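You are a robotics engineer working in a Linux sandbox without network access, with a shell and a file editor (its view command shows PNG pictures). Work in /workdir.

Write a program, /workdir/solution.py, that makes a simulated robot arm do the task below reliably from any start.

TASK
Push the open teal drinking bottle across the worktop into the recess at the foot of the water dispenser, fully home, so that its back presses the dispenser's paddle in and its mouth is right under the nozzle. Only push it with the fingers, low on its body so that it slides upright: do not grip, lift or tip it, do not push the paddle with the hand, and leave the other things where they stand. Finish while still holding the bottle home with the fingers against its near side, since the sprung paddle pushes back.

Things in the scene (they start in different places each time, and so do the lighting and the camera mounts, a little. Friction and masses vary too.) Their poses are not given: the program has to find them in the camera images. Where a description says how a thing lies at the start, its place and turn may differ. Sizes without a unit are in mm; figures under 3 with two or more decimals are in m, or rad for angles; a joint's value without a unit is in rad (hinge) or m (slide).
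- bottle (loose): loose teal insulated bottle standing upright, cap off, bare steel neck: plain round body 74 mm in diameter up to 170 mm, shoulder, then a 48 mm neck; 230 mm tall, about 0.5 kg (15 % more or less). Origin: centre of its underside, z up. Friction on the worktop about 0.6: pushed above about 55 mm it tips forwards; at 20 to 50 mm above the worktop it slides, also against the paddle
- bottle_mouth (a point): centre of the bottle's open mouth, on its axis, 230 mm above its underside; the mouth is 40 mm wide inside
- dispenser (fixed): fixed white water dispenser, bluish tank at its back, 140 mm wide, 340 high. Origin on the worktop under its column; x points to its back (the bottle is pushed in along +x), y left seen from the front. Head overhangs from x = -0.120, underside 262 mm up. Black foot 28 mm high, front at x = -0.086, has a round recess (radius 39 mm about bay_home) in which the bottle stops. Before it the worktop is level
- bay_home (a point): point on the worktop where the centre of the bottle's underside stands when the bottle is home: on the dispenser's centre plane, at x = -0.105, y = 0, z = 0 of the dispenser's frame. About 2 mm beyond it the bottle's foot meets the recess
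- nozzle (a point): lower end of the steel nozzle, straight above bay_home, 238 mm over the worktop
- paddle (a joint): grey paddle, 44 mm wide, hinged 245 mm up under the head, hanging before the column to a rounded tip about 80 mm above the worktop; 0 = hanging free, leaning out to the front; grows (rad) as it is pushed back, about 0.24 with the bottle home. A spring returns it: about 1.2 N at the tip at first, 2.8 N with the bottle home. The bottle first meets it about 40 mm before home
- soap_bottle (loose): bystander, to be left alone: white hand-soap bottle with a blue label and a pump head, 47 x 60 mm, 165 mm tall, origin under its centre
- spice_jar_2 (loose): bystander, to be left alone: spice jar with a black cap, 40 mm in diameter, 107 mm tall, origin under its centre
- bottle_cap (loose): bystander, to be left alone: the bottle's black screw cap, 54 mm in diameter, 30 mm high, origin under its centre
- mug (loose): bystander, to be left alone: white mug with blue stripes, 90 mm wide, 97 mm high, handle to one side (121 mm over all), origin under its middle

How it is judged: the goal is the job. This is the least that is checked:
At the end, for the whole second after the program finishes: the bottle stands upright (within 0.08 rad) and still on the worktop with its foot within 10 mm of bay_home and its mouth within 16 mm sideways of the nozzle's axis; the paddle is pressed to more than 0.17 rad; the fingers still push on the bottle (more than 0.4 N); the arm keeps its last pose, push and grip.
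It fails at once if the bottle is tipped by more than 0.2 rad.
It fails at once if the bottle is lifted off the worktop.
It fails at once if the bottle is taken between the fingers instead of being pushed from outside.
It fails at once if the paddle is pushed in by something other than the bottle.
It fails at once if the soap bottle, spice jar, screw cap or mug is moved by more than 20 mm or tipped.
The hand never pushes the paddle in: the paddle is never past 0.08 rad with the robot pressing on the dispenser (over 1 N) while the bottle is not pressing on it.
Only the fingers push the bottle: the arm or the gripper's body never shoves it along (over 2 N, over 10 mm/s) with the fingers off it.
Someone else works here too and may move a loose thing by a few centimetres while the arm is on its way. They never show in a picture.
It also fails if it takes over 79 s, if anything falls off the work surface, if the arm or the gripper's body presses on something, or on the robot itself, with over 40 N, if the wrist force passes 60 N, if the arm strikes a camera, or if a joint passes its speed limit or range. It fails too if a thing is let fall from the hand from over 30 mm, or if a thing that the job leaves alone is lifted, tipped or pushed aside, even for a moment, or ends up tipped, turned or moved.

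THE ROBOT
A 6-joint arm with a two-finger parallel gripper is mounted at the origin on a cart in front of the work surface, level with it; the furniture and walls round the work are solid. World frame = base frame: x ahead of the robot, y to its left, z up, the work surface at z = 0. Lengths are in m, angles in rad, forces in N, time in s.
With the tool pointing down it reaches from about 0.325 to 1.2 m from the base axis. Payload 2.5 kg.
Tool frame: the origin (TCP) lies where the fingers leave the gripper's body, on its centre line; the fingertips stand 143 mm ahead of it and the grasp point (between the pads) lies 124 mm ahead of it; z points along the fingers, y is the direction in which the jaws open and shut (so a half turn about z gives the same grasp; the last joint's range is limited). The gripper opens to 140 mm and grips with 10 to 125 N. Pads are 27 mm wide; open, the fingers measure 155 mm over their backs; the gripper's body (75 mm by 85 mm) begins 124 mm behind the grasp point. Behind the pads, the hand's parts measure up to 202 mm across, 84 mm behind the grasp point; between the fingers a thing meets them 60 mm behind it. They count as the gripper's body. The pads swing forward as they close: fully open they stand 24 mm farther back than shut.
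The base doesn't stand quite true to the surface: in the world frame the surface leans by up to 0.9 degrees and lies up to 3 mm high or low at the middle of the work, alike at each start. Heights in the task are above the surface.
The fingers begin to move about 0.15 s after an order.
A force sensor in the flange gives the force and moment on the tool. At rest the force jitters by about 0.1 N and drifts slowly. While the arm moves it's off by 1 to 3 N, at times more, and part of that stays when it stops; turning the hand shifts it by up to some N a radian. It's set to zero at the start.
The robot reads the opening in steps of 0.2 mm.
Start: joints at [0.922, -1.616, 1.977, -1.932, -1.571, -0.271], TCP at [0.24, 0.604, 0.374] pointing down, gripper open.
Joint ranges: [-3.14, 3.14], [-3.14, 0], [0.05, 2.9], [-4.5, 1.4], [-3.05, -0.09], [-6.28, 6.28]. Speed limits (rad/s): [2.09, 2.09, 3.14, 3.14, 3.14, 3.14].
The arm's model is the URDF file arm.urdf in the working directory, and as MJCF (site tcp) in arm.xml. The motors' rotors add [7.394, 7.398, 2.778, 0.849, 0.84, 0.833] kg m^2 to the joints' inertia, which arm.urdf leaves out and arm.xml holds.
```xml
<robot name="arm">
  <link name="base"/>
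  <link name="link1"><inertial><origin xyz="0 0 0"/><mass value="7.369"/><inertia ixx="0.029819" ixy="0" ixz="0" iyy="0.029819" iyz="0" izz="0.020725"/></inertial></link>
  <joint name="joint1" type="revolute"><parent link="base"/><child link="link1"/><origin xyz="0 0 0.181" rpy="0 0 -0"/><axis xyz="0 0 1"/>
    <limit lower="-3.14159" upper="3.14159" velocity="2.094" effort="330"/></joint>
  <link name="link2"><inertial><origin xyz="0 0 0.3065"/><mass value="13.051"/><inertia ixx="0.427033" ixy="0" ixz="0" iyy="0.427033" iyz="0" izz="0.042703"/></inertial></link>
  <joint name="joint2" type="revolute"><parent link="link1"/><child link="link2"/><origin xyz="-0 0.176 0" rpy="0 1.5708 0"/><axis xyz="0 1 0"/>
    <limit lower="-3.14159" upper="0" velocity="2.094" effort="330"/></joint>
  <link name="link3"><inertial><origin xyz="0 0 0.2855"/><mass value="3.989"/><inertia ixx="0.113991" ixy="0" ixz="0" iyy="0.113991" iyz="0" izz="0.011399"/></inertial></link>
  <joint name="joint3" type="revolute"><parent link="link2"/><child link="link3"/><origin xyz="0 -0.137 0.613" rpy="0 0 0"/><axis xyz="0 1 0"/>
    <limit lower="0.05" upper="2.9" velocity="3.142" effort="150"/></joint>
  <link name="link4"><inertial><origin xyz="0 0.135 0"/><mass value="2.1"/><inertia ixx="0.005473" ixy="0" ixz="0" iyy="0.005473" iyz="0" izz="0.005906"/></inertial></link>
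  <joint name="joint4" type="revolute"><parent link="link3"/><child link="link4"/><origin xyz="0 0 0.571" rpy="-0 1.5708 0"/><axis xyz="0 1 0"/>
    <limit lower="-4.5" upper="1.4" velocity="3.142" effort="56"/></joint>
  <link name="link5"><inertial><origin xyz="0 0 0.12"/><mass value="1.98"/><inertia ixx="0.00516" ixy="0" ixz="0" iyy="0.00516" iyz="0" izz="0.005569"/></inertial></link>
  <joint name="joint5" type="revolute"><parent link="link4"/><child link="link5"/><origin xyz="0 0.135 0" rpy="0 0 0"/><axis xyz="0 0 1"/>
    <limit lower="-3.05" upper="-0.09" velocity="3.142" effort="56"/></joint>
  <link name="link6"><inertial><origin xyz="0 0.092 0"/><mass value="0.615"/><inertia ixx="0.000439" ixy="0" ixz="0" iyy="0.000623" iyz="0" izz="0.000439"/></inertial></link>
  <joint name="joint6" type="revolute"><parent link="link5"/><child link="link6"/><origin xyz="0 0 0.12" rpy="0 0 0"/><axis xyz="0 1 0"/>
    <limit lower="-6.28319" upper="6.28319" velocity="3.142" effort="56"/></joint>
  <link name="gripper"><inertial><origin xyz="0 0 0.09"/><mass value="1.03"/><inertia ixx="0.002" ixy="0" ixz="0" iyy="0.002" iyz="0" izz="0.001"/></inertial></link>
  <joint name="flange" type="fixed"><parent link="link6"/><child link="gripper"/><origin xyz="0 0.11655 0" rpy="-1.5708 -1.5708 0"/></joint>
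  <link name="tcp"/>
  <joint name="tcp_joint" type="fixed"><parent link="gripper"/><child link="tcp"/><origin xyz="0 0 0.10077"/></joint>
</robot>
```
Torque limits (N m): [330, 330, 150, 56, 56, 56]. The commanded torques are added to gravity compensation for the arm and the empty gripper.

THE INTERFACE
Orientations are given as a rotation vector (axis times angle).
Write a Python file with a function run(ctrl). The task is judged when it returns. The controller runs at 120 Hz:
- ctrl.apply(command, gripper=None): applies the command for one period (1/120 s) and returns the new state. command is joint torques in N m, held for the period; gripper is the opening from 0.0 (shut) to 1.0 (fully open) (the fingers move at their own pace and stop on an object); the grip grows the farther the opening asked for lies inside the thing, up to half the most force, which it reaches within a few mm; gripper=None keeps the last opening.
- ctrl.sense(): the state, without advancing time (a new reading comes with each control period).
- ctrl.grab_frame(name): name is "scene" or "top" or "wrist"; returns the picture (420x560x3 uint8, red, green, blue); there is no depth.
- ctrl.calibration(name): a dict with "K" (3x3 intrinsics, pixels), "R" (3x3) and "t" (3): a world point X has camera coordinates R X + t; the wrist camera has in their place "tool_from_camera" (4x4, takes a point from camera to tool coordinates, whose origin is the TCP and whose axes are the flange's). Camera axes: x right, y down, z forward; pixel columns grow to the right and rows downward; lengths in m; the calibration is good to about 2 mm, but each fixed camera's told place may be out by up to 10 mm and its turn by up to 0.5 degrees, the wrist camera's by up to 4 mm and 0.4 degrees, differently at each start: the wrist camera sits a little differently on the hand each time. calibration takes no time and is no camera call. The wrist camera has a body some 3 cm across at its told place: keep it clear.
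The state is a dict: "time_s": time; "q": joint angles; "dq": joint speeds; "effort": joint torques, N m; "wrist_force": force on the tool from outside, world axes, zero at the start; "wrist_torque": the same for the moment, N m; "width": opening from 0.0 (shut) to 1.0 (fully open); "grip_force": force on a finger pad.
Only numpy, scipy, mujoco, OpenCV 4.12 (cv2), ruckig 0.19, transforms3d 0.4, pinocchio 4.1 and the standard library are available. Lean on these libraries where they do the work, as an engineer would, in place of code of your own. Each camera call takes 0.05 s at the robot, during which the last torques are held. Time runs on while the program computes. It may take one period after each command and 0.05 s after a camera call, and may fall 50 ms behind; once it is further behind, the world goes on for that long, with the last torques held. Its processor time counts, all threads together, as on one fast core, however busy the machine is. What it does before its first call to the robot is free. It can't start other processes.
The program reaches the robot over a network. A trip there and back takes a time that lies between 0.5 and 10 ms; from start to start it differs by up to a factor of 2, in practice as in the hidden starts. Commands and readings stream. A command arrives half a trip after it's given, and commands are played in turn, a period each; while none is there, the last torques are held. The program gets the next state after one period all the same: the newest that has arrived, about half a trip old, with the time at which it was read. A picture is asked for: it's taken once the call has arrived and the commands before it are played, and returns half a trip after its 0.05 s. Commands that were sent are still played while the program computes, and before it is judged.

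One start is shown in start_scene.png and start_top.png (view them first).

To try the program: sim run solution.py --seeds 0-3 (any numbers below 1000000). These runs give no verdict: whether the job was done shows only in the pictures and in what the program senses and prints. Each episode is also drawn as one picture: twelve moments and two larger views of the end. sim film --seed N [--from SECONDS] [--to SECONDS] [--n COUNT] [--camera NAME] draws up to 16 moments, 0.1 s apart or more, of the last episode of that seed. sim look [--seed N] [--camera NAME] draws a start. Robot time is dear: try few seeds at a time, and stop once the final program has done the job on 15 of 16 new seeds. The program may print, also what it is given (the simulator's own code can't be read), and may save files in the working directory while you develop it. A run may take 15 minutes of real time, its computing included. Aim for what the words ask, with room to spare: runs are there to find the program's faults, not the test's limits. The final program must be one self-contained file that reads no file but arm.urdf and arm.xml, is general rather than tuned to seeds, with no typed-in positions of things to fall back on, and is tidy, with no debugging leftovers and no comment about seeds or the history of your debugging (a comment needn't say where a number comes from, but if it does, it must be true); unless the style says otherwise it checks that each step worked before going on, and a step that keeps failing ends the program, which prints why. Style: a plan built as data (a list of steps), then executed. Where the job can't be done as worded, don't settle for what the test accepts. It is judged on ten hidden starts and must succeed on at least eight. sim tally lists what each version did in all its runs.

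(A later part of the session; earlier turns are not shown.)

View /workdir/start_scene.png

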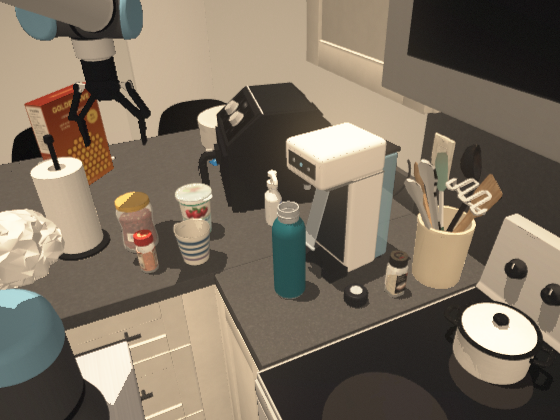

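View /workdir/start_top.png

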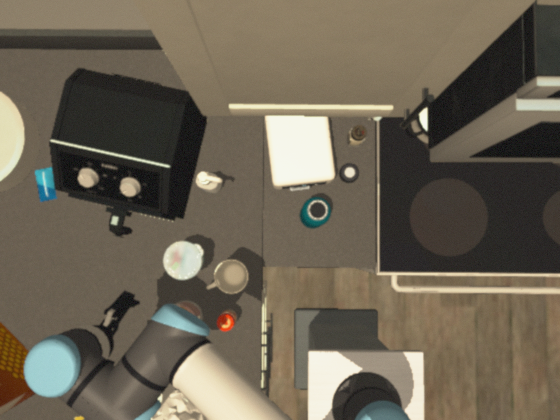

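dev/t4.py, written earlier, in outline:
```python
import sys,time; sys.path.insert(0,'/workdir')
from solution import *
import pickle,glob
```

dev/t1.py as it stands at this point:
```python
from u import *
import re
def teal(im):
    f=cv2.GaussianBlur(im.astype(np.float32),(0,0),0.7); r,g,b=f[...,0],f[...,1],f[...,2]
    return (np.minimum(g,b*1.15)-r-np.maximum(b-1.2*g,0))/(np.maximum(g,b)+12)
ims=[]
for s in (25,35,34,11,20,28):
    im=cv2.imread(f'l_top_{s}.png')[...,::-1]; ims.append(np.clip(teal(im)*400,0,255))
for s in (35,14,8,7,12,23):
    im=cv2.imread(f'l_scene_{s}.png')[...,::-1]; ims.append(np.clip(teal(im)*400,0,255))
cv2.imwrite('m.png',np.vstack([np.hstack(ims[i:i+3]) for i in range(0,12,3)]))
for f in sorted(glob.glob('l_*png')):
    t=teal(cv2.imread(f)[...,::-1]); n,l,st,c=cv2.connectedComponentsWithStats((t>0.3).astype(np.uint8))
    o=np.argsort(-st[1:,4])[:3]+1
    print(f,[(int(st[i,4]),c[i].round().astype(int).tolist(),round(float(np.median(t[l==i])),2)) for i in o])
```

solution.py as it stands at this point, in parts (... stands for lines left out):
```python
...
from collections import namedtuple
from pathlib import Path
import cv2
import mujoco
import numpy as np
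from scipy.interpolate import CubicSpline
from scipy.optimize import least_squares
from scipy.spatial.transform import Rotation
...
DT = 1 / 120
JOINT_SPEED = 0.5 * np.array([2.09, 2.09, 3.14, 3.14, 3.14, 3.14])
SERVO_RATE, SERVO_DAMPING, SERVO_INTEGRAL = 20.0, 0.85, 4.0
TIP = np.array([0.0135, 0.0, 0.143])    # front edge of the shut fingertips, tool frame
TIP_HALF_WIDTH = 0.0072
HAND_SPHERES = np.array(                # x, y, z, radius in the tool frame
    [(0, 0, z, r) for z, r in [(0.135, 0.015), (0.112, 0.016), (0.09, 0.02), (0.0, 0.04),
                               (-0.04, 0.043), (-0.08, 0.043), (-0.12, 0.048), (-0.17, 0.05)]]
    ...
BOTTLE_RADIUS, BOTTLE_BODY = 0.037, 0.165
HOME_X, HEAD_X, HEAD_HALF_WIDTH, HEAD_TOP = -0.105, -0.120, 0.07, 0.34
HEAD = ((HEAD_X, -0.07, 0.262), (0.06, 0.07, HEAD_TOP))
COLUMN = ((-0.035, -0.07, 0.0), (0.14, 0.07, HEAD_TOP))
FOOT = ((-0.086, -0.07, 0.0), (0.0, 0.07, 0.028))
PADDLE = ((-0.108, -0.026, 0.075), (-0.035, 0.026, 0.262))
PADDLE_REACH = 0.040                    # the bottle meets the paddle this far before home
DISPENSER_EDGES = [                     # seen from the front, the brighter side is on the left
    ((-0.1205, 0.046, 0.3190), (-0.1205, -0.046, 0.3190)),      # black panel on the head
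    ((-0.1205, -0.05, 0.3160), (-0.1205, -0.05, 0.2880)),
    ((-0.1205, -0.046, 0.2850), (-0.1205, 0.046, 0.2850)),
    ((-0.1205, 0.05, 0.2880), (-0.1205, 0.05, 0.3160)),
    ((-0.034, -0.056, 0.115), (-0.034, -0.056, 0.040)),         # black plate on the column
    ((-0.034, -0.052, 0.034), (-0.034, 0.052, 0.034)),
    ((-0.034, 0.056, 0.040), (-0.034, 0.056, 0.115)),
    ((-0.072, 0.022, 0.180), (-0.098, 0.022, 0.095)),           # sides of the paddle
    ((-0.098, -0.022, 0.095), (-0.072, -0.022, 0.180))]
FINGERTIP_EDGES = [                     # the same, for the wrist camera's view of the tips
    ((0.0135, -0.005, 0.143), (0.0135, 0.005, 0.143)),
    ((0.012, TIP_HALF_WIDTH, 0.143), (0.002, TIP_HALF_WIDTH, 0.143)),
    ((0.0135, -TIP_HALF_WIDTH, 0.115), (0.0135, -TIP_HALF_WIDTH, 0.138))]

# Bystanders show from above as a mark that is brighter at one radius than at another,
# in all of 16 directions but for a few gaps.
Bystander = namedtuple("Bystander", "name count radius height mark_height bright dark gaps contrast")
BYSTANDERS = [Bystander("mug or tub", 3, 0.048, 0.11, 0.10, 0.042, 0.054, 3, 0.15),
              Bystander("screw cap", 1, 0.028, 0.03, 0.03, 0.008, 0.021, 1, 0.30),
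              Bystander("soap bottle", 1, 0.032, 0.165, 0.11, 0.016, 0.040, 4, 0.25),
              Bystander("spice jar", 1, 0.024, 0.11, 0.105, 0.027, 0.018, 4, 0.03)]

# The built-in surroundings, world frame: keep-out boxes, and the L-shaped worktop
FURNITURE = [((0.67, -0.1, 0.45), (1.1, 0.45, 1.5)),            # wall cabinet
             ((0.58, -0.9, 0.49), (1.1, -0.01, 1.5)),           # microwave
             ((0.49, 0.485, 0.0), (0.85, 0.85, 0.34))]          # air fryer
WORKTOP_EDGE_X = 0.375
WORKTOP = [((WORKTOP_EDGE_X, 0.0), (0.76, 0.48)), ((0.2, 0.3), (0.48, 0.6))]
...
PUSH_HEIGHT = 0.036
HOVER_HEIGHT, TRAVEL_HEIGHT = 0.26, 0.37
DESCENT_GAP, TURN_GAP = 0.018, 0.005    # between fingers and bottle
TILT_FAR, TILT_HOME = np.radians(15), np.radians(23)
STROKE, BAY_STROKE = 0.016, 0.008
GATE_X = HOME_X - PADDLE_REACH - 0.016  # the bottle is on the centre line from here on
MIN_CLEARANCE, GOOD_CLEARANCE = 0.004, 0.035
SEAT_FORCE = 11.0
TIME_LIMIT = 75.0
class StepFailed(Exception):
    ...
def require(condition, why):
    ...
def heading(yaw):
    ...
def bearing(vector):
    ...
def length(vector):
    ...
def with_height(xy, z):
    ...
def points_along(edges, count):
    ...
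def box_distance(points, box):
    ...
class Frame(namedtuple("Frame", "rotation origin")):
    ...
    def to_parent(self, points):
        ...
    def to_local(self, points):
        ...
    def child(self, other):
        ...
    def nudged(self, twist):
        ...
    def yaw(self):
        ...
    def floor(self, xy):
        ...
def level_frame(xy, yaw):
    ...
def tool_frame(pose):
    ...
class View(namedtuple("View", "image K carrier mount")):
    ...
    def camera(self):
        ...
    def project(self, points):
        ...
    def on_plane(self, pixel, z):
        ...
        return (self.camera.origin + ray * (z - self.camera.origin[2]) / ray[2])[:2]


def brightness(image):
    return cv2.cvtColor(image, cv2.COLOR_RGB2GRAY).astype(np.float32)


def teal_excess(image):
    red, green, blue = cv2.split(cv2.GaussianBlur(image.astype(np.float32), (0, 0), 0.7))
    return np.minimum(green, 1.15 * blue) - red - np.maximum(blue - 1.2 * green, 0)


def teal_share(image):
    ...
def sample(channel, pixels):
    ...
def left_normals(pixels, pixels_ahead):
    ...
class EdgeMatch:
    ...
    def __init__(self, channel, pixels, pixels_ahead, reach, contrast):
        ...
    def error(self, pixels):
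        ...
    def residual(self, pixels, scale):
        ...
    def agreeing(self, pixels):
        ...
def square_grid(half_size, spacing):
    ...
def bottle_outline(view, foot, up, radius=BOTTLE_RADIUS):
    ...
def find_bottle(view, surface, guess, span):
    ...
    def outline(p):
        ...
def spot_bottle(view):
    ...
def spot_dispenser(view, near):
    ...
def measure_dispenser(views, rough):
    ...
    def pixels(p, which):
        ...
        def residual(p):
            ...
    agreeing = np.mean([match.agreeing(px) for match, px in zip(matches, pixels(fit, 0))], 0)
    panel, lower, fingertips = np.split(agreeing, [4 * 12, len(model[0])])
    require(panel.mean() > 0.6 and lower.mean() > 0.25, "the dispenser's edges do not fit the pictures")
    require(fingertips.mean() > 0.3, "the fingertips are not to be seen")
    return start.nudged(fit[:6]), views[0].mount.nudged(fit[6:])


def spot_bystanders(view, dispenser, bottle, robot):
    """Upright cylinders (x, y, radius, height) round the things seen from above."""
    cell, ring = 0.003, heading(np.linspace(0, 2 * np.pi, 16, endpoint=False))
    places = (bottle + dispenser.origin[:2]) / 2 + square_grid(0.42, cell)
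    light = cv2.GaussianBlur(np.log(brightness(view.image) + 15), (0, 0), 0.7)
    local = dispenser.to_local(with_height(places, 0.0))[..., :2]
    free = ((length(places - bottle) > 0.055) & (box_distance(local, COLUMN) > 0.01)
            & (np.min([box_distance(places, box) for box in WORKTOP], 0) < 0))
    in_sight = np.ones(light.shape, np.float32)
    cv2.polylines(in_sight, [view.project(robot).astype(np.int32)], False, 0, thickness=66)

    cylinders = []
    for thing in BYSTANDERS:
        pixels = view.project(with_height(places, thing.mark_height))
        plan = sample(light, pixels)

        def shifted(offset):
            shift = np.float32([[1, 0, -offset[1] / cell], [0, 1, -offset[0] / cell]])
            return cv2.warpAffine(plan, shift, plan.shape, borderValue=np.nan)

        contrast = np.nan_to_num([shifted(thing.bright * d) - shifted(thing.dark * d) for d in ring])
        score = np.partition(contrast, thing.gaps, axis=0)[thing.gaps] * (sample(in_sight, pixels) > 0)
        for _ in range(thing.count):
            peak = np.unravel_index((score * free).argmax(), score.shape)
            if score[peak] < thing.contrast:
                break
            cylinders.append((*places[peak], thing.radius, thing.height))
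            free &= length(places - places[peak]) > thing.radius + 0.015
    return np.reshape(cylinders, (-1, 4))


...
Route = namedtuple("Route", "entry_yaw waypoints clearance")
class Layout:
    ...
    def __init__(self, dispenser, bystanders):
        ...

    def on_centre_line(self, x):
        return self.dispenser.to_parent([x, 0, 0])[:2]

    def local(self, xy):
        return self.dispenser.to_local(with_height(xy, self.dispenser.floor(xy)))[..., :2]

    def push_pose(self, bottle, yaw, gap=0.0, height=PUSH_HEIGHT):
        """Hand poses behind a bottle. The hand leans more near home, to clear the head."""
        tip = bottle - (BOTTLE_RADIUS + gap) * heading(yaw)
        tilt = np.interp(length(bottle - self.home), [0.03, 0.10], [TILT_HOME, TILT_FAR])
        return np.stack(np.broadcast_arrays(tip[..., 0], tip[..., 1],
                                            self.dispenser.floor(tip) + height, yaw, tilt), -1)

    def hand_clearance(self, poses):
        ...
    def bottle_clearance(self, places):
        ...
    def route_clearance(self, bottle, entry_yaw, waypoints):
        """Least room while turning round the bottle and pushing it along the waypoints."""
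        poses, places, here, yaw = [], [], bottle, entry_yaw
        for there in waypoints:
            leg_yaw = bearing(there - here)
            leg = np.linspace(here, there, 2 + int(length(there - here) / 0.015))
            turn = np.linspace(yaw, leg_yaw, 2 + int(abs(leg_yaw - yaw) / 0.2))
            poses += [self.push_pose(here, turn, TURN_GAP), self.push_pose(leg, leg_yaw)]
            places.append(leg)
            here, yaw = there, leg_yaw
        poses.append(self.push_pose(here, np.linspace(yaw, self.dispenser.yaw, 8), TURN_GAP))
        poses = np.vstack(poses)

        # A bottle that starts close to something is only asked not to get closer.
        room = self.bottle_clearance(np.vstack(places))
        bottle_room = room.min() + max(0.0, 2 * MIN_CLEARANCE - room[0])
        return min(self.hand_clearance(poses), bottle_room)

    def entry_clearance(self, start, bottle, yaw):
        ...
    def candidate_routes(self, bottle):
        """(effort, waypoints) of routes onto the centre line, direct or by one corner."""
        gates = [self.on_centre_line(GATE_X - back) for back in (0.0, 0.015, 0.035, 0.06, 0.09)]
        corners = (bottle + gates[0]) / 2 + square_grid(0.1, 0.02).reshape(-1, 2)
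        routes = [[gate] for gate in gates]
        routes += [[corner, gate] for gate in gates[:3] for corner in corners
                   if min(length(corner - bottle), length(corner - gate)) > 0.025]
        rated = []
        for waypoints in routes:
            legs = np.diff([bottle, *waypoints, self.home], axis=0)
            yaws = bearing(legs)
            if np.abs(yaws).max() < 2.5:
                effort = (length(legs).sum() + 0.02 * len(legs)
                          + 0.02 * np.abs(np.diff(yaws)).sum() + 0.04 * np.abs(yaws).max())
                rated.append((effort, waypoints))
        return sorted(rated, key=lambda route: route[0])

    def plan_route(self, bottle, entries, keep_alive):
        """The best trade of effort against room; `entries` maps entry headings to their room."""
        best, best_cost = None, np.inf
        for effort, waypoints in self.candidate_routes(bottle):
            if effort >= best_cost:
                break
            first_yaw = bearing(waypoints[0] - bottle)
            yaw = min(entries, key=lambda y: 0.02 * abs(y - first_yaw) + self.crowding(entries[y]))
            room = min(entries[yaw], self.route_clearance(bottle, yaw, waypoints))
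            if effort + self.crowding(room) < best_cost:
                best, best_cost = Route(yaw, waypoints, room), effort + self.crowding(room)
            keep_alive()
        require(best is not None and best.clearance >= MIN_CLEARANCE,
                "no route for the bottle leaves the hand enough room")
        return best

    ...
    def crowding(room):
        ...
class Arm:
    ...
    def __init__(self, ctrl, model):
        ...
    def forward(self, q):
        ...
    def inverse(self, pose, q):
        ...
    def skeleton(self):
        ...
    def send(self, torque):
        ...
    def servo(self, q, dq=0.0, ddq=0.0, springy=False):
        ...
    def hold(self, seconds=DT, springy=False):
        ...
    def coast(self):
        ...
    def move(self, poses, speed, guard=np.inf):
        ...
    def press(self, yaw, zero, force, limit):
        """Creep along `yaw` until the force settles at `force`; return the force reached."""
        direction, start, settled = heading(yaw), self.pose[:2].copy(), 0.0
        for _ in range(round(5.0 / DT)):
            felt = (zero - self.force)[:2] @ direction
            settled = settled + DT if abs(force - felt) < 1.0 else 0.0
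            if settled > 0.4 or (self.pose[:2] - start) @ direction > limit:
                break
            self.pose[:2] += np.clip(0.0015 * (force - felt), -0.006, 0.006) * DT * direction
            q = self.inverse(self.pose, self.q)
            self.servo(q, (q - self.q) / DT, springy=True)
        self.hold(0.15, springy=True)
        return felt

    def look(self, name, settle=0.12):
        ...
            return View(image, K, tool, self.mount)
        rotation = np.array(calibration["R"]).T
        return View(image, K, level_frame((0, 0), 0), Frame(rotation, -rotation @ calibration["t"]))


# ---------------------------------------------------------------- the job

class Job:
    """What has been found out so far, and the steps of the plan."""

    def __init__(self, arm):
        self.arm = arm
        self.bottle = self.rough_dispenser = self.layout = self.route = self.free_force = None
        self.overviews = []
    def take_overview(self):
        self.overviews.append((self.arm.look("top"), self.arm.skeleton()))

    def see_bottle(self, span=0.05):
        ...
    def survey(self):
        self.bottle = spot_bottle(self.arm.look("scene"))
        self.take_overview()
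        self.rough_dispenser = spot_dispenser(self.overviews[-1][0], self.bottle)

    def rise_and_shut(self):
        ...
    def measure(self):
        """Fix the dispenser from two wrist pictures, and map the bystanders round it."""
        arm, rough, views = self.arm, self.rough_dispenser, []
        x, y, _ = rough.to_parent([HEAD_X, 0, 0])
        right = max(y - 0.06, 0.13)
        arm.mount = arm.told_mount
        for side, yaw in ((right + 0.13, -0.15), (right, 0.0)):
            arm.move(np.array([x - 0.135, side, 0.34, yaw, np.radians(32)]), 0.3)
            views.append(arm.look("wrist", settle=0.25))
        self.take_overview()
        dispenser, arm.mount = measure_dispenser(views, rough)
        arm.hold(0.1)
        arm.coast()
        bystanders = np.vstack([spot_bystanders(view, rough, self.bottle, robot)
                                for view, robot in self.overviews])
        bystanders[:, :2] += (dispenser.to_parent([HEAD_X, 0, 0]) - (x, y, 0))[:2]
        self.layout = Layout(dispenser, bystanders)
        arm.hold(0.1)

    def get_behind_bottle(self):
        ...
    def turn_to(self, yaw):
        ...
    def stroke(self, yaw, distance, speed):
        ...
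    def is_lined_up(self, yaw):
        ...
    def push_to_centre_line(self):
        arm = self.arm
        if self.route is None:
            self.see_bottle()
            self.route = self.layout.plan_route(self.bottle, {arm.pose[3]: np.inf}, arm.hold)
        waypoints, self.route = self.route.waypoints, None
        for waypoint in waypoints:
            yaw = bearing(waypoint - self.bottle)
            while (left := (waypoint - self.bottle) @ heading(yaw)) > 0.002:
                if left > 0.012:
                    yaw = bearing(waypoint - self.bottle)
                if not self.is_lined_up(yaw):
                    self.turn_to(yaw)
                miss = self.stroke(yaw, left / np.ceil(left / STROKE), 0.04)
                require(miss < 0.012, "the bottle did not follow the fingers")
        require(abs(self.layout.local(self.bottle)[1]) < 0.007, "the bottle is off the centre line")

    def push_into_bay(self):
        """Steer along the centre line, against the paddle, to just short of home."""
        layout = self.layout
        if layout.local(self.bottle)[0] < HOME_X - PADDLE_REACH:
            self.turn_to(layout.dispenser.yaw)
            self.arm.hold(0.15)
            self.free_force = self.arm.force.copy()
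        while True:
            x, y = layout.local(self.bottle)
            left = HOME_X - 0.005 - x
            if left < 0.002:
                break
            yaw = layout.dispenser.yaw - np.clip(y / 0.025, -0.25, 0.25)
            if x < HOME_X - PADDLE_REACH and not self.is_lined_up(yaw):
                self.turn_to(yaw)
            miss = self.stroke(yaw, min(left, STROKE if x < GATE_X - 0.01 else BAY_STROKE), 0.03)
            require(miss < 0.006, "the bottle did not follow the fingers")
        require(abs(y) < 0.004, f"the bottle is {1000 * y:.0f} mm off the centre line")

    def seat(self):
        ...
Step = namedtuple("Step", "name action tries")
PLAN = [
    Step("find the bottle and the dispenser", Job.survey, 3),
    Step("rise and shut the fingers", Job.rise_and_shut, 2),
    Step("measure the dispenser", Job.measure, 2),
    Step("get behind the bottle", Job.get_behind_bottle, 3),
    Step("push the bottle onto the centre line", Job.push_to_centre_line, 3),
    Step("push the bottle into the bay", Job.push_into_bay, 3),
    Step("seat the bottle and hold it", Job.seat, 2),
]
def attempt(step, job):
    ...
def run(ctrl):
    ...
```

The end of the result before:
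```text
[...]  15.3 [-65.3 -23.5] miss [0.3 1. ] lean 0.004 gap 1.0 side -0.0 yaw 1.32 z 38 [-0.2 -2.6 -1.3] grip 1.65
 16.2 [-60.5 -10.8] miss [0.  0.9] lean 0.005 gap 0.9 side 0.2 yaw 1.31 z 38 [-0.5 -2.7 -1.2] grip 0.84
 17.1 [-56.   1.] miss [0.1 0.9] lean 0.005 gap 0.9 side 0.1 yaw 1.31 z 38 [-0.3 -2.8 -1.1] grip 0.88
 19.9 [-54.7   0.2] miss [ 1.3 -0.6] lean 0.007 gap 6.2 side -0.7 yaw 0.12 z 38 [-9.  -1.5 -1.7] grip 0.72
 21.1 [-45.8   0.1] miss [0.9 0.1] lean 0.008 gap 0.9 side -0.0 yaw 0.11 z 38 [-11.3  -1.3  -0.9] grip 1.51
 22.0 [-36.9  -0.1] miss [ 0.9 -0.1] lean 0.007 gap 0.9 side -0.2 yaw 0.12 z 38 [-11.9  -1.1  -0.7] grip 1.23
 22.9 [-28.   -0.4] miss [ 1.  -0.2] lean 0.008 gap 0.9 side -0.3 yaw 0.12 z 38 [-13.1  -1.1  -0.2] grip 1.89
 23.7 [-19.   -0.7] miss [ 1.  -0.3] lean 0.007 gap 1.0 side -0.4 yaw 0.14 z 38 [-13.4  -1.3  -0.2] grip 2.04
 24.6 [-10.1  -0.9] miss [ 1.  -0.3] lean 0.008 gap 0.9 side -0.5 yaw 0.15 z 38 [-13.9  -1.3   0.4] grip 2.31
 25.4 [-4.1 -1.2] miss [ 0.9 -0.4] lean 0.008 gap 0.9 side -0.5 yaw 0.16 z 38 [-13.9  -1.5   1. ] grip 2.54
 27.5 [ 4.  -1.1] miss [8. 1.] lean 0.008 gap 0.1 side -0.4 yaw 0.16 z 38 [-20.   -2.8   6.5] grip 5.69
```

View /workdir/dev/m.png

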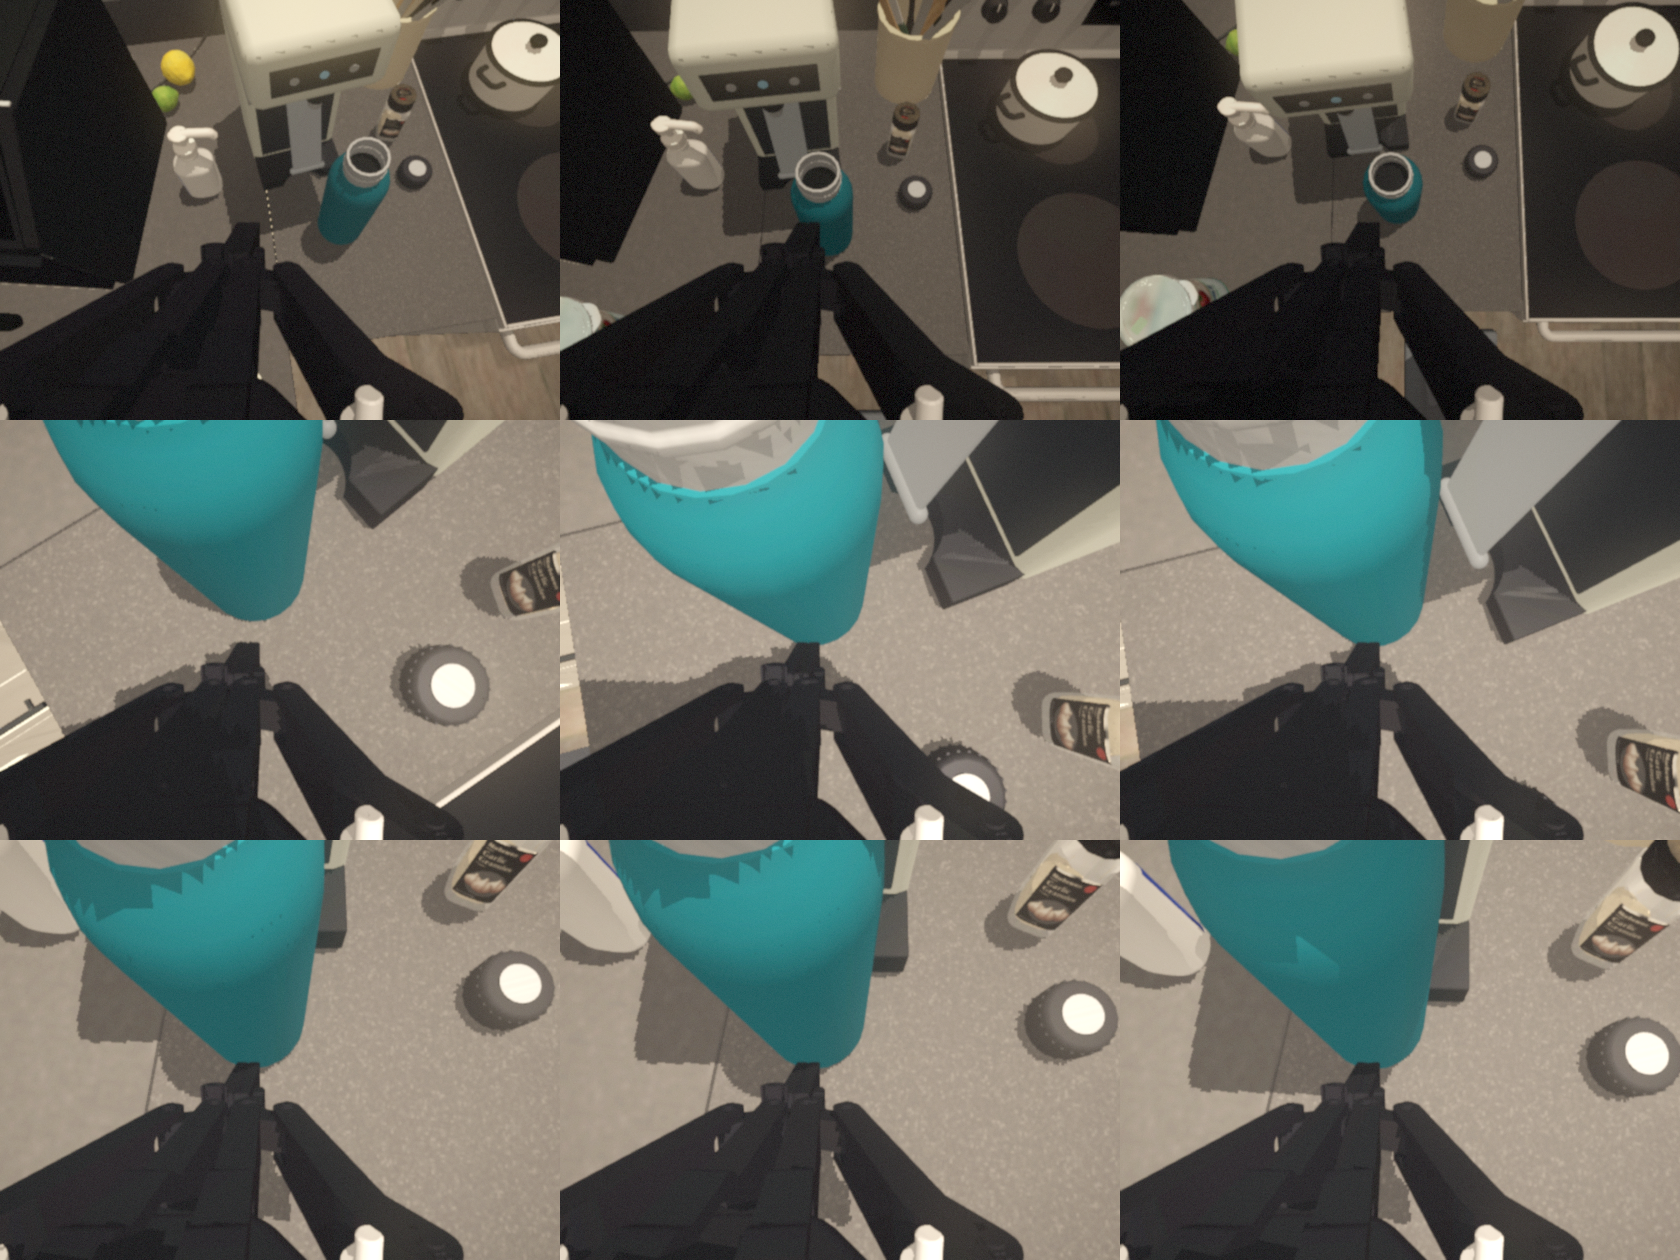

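```bash
cd /workdir; python - <<'E'
s=open('solution.py').read()
def rep(a,b):
    global s
    assert s.count(a)==1,a
    s=s.replace(a,b)
rep('''0.016, 0.040, 4, 0.25),
              Bystander("spice jar", 1, 0.024, 0.11, 0.105, 0.027, 0.018, 4, 0.03)]''','''0.016, 0.040, 4, 0.25)]
JAR_RADIUS, JAR_HEIGHT = 0.028, 0.11    # with room for the side view's error''')
rep('''def spot_bystanders(view, dispenser, bottle, robot):
    """Upright cylinders (x, y, radius, height) round the things seen from above."""
    cell, ring = 0.003, heading(np.linspace(0, 2 * np.pi, 16, endpoint=False))
    places = (bottle + dispenser.origin[:2]) / 2 + square_grid(0.42, cell)
    light = cv2.GaussianBlur(np.log(brightness(view.image) + 15), (0, 0), 0.7)
    local = dispenser.to_local(with_height(places, 0.0))[..., :2]
    free = ((length(places - bottle) > 0.055) & (box_distance(local, COLUMN) > 0.01)
            & (np.min([box_distance(places, box) for box in WORKTOP], 0) < 0))
''','''def standing_room(dispenser, bottle, cell):
    """A grid of places, and which of them are on the worktop and not yet taken."""
    places = (bottle + dispenser.origin[:2]) / 2 + square_grid(0.42, cell)
    local = dispenser.to_local(with_height(places, 0.0))[..., :2]
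    return places, ((length(places - bottle) > 0.055) & (box_distance(local, COLUMN) > 0.01)
                    & (np.min([box_distance(places, box) for box in WORKTOP], 0) < 0))


def spot_spice_jar(view, dispenser, bottle):
    """A cylinder round the jar, if a side view shows its black cap over its pale body."""
    places, free = standing_room(dispenser, bottle, 0.004)
    places, light = places[free], log_brightness(view.image)
    across = heading(bearing(places - view.camera.origin[:2]) + np.pi / 2)

    def at(side, z):
        return sample(light, view.project(with_height(places + side * across, z)))

    cap = np.max([at(side, 0.08) for side in (-0.011, 0, 0.011)], 0)
    body = np.min([at(side, 0.06) for side in (-0.011, 0, 0.011)], 0)
    beside = np.minimum(at(-0.028, 0.085), at(0.028, 0.085))
    score = np.nan_to_num(np.minimum(body - cap - 0.6, beside - cap + 0.1))
    return np.array([[*places[score.argmax()], JAR_RADIUS, JAR_HEIGHT]])[:int(score.max() > 0.1)]


def spot_bystanders(view, dispenser, bottle, robot):
    """Upright cylinders (x, y, radius, height) round the things seen from above."""
    cell, ring = 0.003, heading(np.linspace(0, 2 * np.pi, 16, endpoint=False))
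    places, free = standing_room(dispenser, bottle, cell)
    light = log_brightness(view.image)
''')
rep('''def teal_excess''','''def log_brightness(image):
    return cv2.GaussianBlur(np.log(brightness(image) + 15), (0, 0), 0.7)


def teal_excess''')
rep('''        poses.append(self.push_pose(here, np.linspace(yaw, self.dispenser.yaw, 8), TURN_GAP))
''','''        poses += [self.push_pose(here, np.linspace(yaw, self.dispenser.yaw, 8), TURN_GAP),
                  self.push_pose(np.linspace(here, self.on_centre_line(GATE_X), 4), self.dispenser.yaw)]
''')
rep("poses, places, here, yaw = [], [], bottle, entry_yaw","poses, places, here, yaw = [], [bottle], bottle, entry_yaw")
rep('''        """(effort, waypoints) of routes onto the centre line, direct or by one corner."""
        gates = [self.on_centre_line(GATE_X - back) for back in (0.0, 0.015, 0.035, 0.06, 0.09)]
        corners = (bottle + gates[0]) / 2 + square_grid(0.1, 0.02).reshape(-1, 2)
        routes = [[gate] for gate in gates]
        routes += [[corner, gate] for gate in gates[:3] for corner in corners
''','''        """(effort, waypoints) of routes to the centre line: none needed, direct, or by a corner."""
        gates = [self.on_centre_line(GATE_X - back) for back in (0, 0.015, 0.035, 0.06, 0.09, -0.01)]
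        corners = (bottle + gates[0]) / 2 + square_grid(0.1, 0.02).reshape(-1, 2)
        routes = [[]] if self.faces_bay(bottle) else []
        routes += [[gate] for gate in gates if length(gate - bottle) > 0.004]
        routes += [[corner, gate] for gate in gates[:3] for corner in corners
''')
rep("first_yaw = bearing(waypoints[0] - bottle)","first_yaw = bearing([*waypoints, self.home][0] - bottle)")
rep('''    def push_pose(''','''    def faces_bay(self, bottle):
        """Whether gentle steering is enough to bring the bottle into the recess."""
        x, y = self.local(bottle)
        return abs(y) < 0.003 + 0.1 * (HOME_X - x)

    def push_pose(''')
rep('''require(abs(self.layout.local(self.bottle)[1]) < 0.007, "the bottle is off the centre line")''','''require(self.layout.faces_bay(self.bottle), "the bottle is off the centre line")''')
rep('''        if layout.local(self.bottle)[0] < HOME_X - PADDLE_REACH:
            self.turn_to''','''        if self.free_force is None:
            self.turn_to''')
rep("require(abs(y) < 0.004, f","require(abs(y) < 0.006, f")
rep('''        """Creep along `yaw` until the force settles at `force`; return the force reached."""
        direction, start, settled = heading(yaw), self.pose[:2].copy(), 0.0
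        for _ in range(round(5.0 / DT)):
            felt = (zero - self.force)[:2] @ direction
            settled = settled + DT if abs(force - felt) < 1.0 else 0.0
            if settled > 0.4 or (self.pose[:2] - start) @ direction > limit:
                break
            self.pose[:2] += np.clip(0.0015 * (force - felt), -0.006, 0.006) * DT * direction
''','''        """Creep along `yaw`, yielding sideways and up, until the push settles at `force`."""
        axes, start, settled = level_frame((0, 0), yaw).rotation, self.pose[:3].copy(), 0.0
        travel, reach = np.zeros(3), np.array([limit, 0.003, 0.004])
        for _ in range(round(5.0 / DT)):
            push = (zero - self.force) @ axes
            settled = settled + DT if abs(force - push[0]) < 1.0 else 0.0
            if settled > 0.4 or travel[0] >= limit:
                break
            speed = np.clip([0.0015, 0.0004, 0.0008] * ([force, 0, 0] - push), -0.006, 0.006)
            travel = np.clip(travel + speed * DT, -reach, reach)
            self.pose[:3] = start + axes @ travel
''')
rep("        return felt\n","        return push[0]\n")
rep('''        self.overviews.append((self.arm.look("top"), self.arm.skeleton()))
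''','''        self.overviews.append(Overview(self.arm.look("scene"), self.arm.look("top"), self.arm.skeleton()))
''')
rep('''        self.bottle = spot_bottle(self.arm.look("scene"))
        self.take_overview()
        self.rough_dispenser = spot_dispenser(self.overviews[-1][0], self.bottle)
''','''        self.take_overview()
        self.bottle = spot_bottle(self.overviews[-1].scene)
        self.rough_dispenser = spot_dispenser(self.overviews[-1].top, self.bottle)
''')
rep('''        bystanders = np.vstack([spot_bystanders(view, rough, self.bottle, robot)
                                for view, robot in self.overviews])
        bystanders[:, :2] += (dispenser.to_parent([HEAD_X, 0, 0]) - (x, y, 0))[:2]
        self.layout = Layout(dispenser, bystanders)
''','''        bystanders = np.vstack([spot_bystanders(seen.top, rough, self.bottle, seen.robot)
                                for seen in self.overviews])
        top_camera_error = (x, y) - dispenser.to_parent([HEAD_X, 0, HEAD_TOP])[:2]
        bystanders[:, :2] -= top_camera_error
        jars = [spot_spice_jar(seen.scene, dispenser, self.bottle) for seen in self.overviews]
        self.layout = Layout(dispenser, np.vstack([bystanders, *jars]))
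''')
rep('''class Job:''','''Overview = namedtuple("Overview", "scene top robot")


class Job:''')
open('solution.py','w').write(s)
E
cat > dev/t5.py <<'E'
from t4 import *
import re
ims=[]
for f in sorted(glob.glob('l_scene_*')):
    s=int(re.findall(r'\d+',f)[0]); v=V(F[0])._replace(image=cv2.imread(f)[...,::-1].copy()); b=spot_bottle(v)
    r=spot_dispenser(V(F[1])._replace(image=cv2.imread(f'l_top_{s}.png')[...,::-1].copy()),b)
    j=spot_spice_jar(v,r,b); im=v.image[...,::-1].copy()
    for x,y,_,h in j: cv2.polylines(im,[v.project([(x,y,0),(x,y,h)]).astype(np.int32)],False,(0,0,255))
    ims.append(im[110:350,150:470])
cv2.imwrite('m.png',np.vstack([np.hstack(ims[i:i+5]) for i in (0,5,10)]))
E
(cd dev; python t5.py); dev/mk.sh; sim run logged.py --seeds 28-28;  sim run logged.py --seeds 22-22; sim run logged.py --seeds 35-35
```

View /workdir/dev/m.png

```text
seed 28: stopped at 24.47 s: the arm or the gripper's body pressed on something with over 40 N (gripper body on dispenser_c0) (24.47 s, 0.3 s of it while the program computed)
  peaks (forces smoothed over 0.04 s; joint_speed as a share of its limit): {'wrist_N': 52.94, 'joint_speed': 0.47}
  printed:
    route [0.594 0.263] -0.5 [[0.544, 0.201], [0.531, 0.099]] 0.005 home [0.586 0.112] 0.22
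    'push the bottle onto the centre line' failed (try 1 of 3): the hand met something unexpected
    [0.4, 1.9, 7.0, 15.2]
    /workdir/dev/r_1799227653.04.pkl
seed 28 drawn, picture: /workdir/pics/film_5_28.png
1 run
seed 22: ran (40.88 s, 0.32 s of it while the program computed)
  peaks (forces smoothed over 0.04 s; joint_speed as a share of its limit): {'wrist_N': 43.82, 'joint_speed': 0.47}
  printed:
    route [0.551 0.285] -0.75 [[0.58, 0.227], [0.568, 0.168]] 0.009 home [0.624 0.173] 0.09
    Bottle seated +3.1 mm along and -0.0 mm across from home, leaning 0.009 rad, held with 10.5 N
    [0.4, 1.9, 6.8, 14.9, 26.8, 36.7, 39.6]
    /workdir/dev/r_1799227708.85.pkl
seed 22 drawn, picture: /workdir/pics/film_6_22.png
1 run
seed 35: stopped at 2.76 s: the force at the wrist passed 60 N (2.76 s, 0.11 s of it while the program computed)
  peaks (forces smoothed over 0.04 s; joint_speed as a share of its limit): {'wrist_N': 61.64, 'joint_speed': 0.34}
  printed:
    [0.4, 1.9]
    /workdir/dev/r_1799227721.80.pkl
seed 35 drawn, picture: /workdir/pics/film_7_35.png
1 run
```

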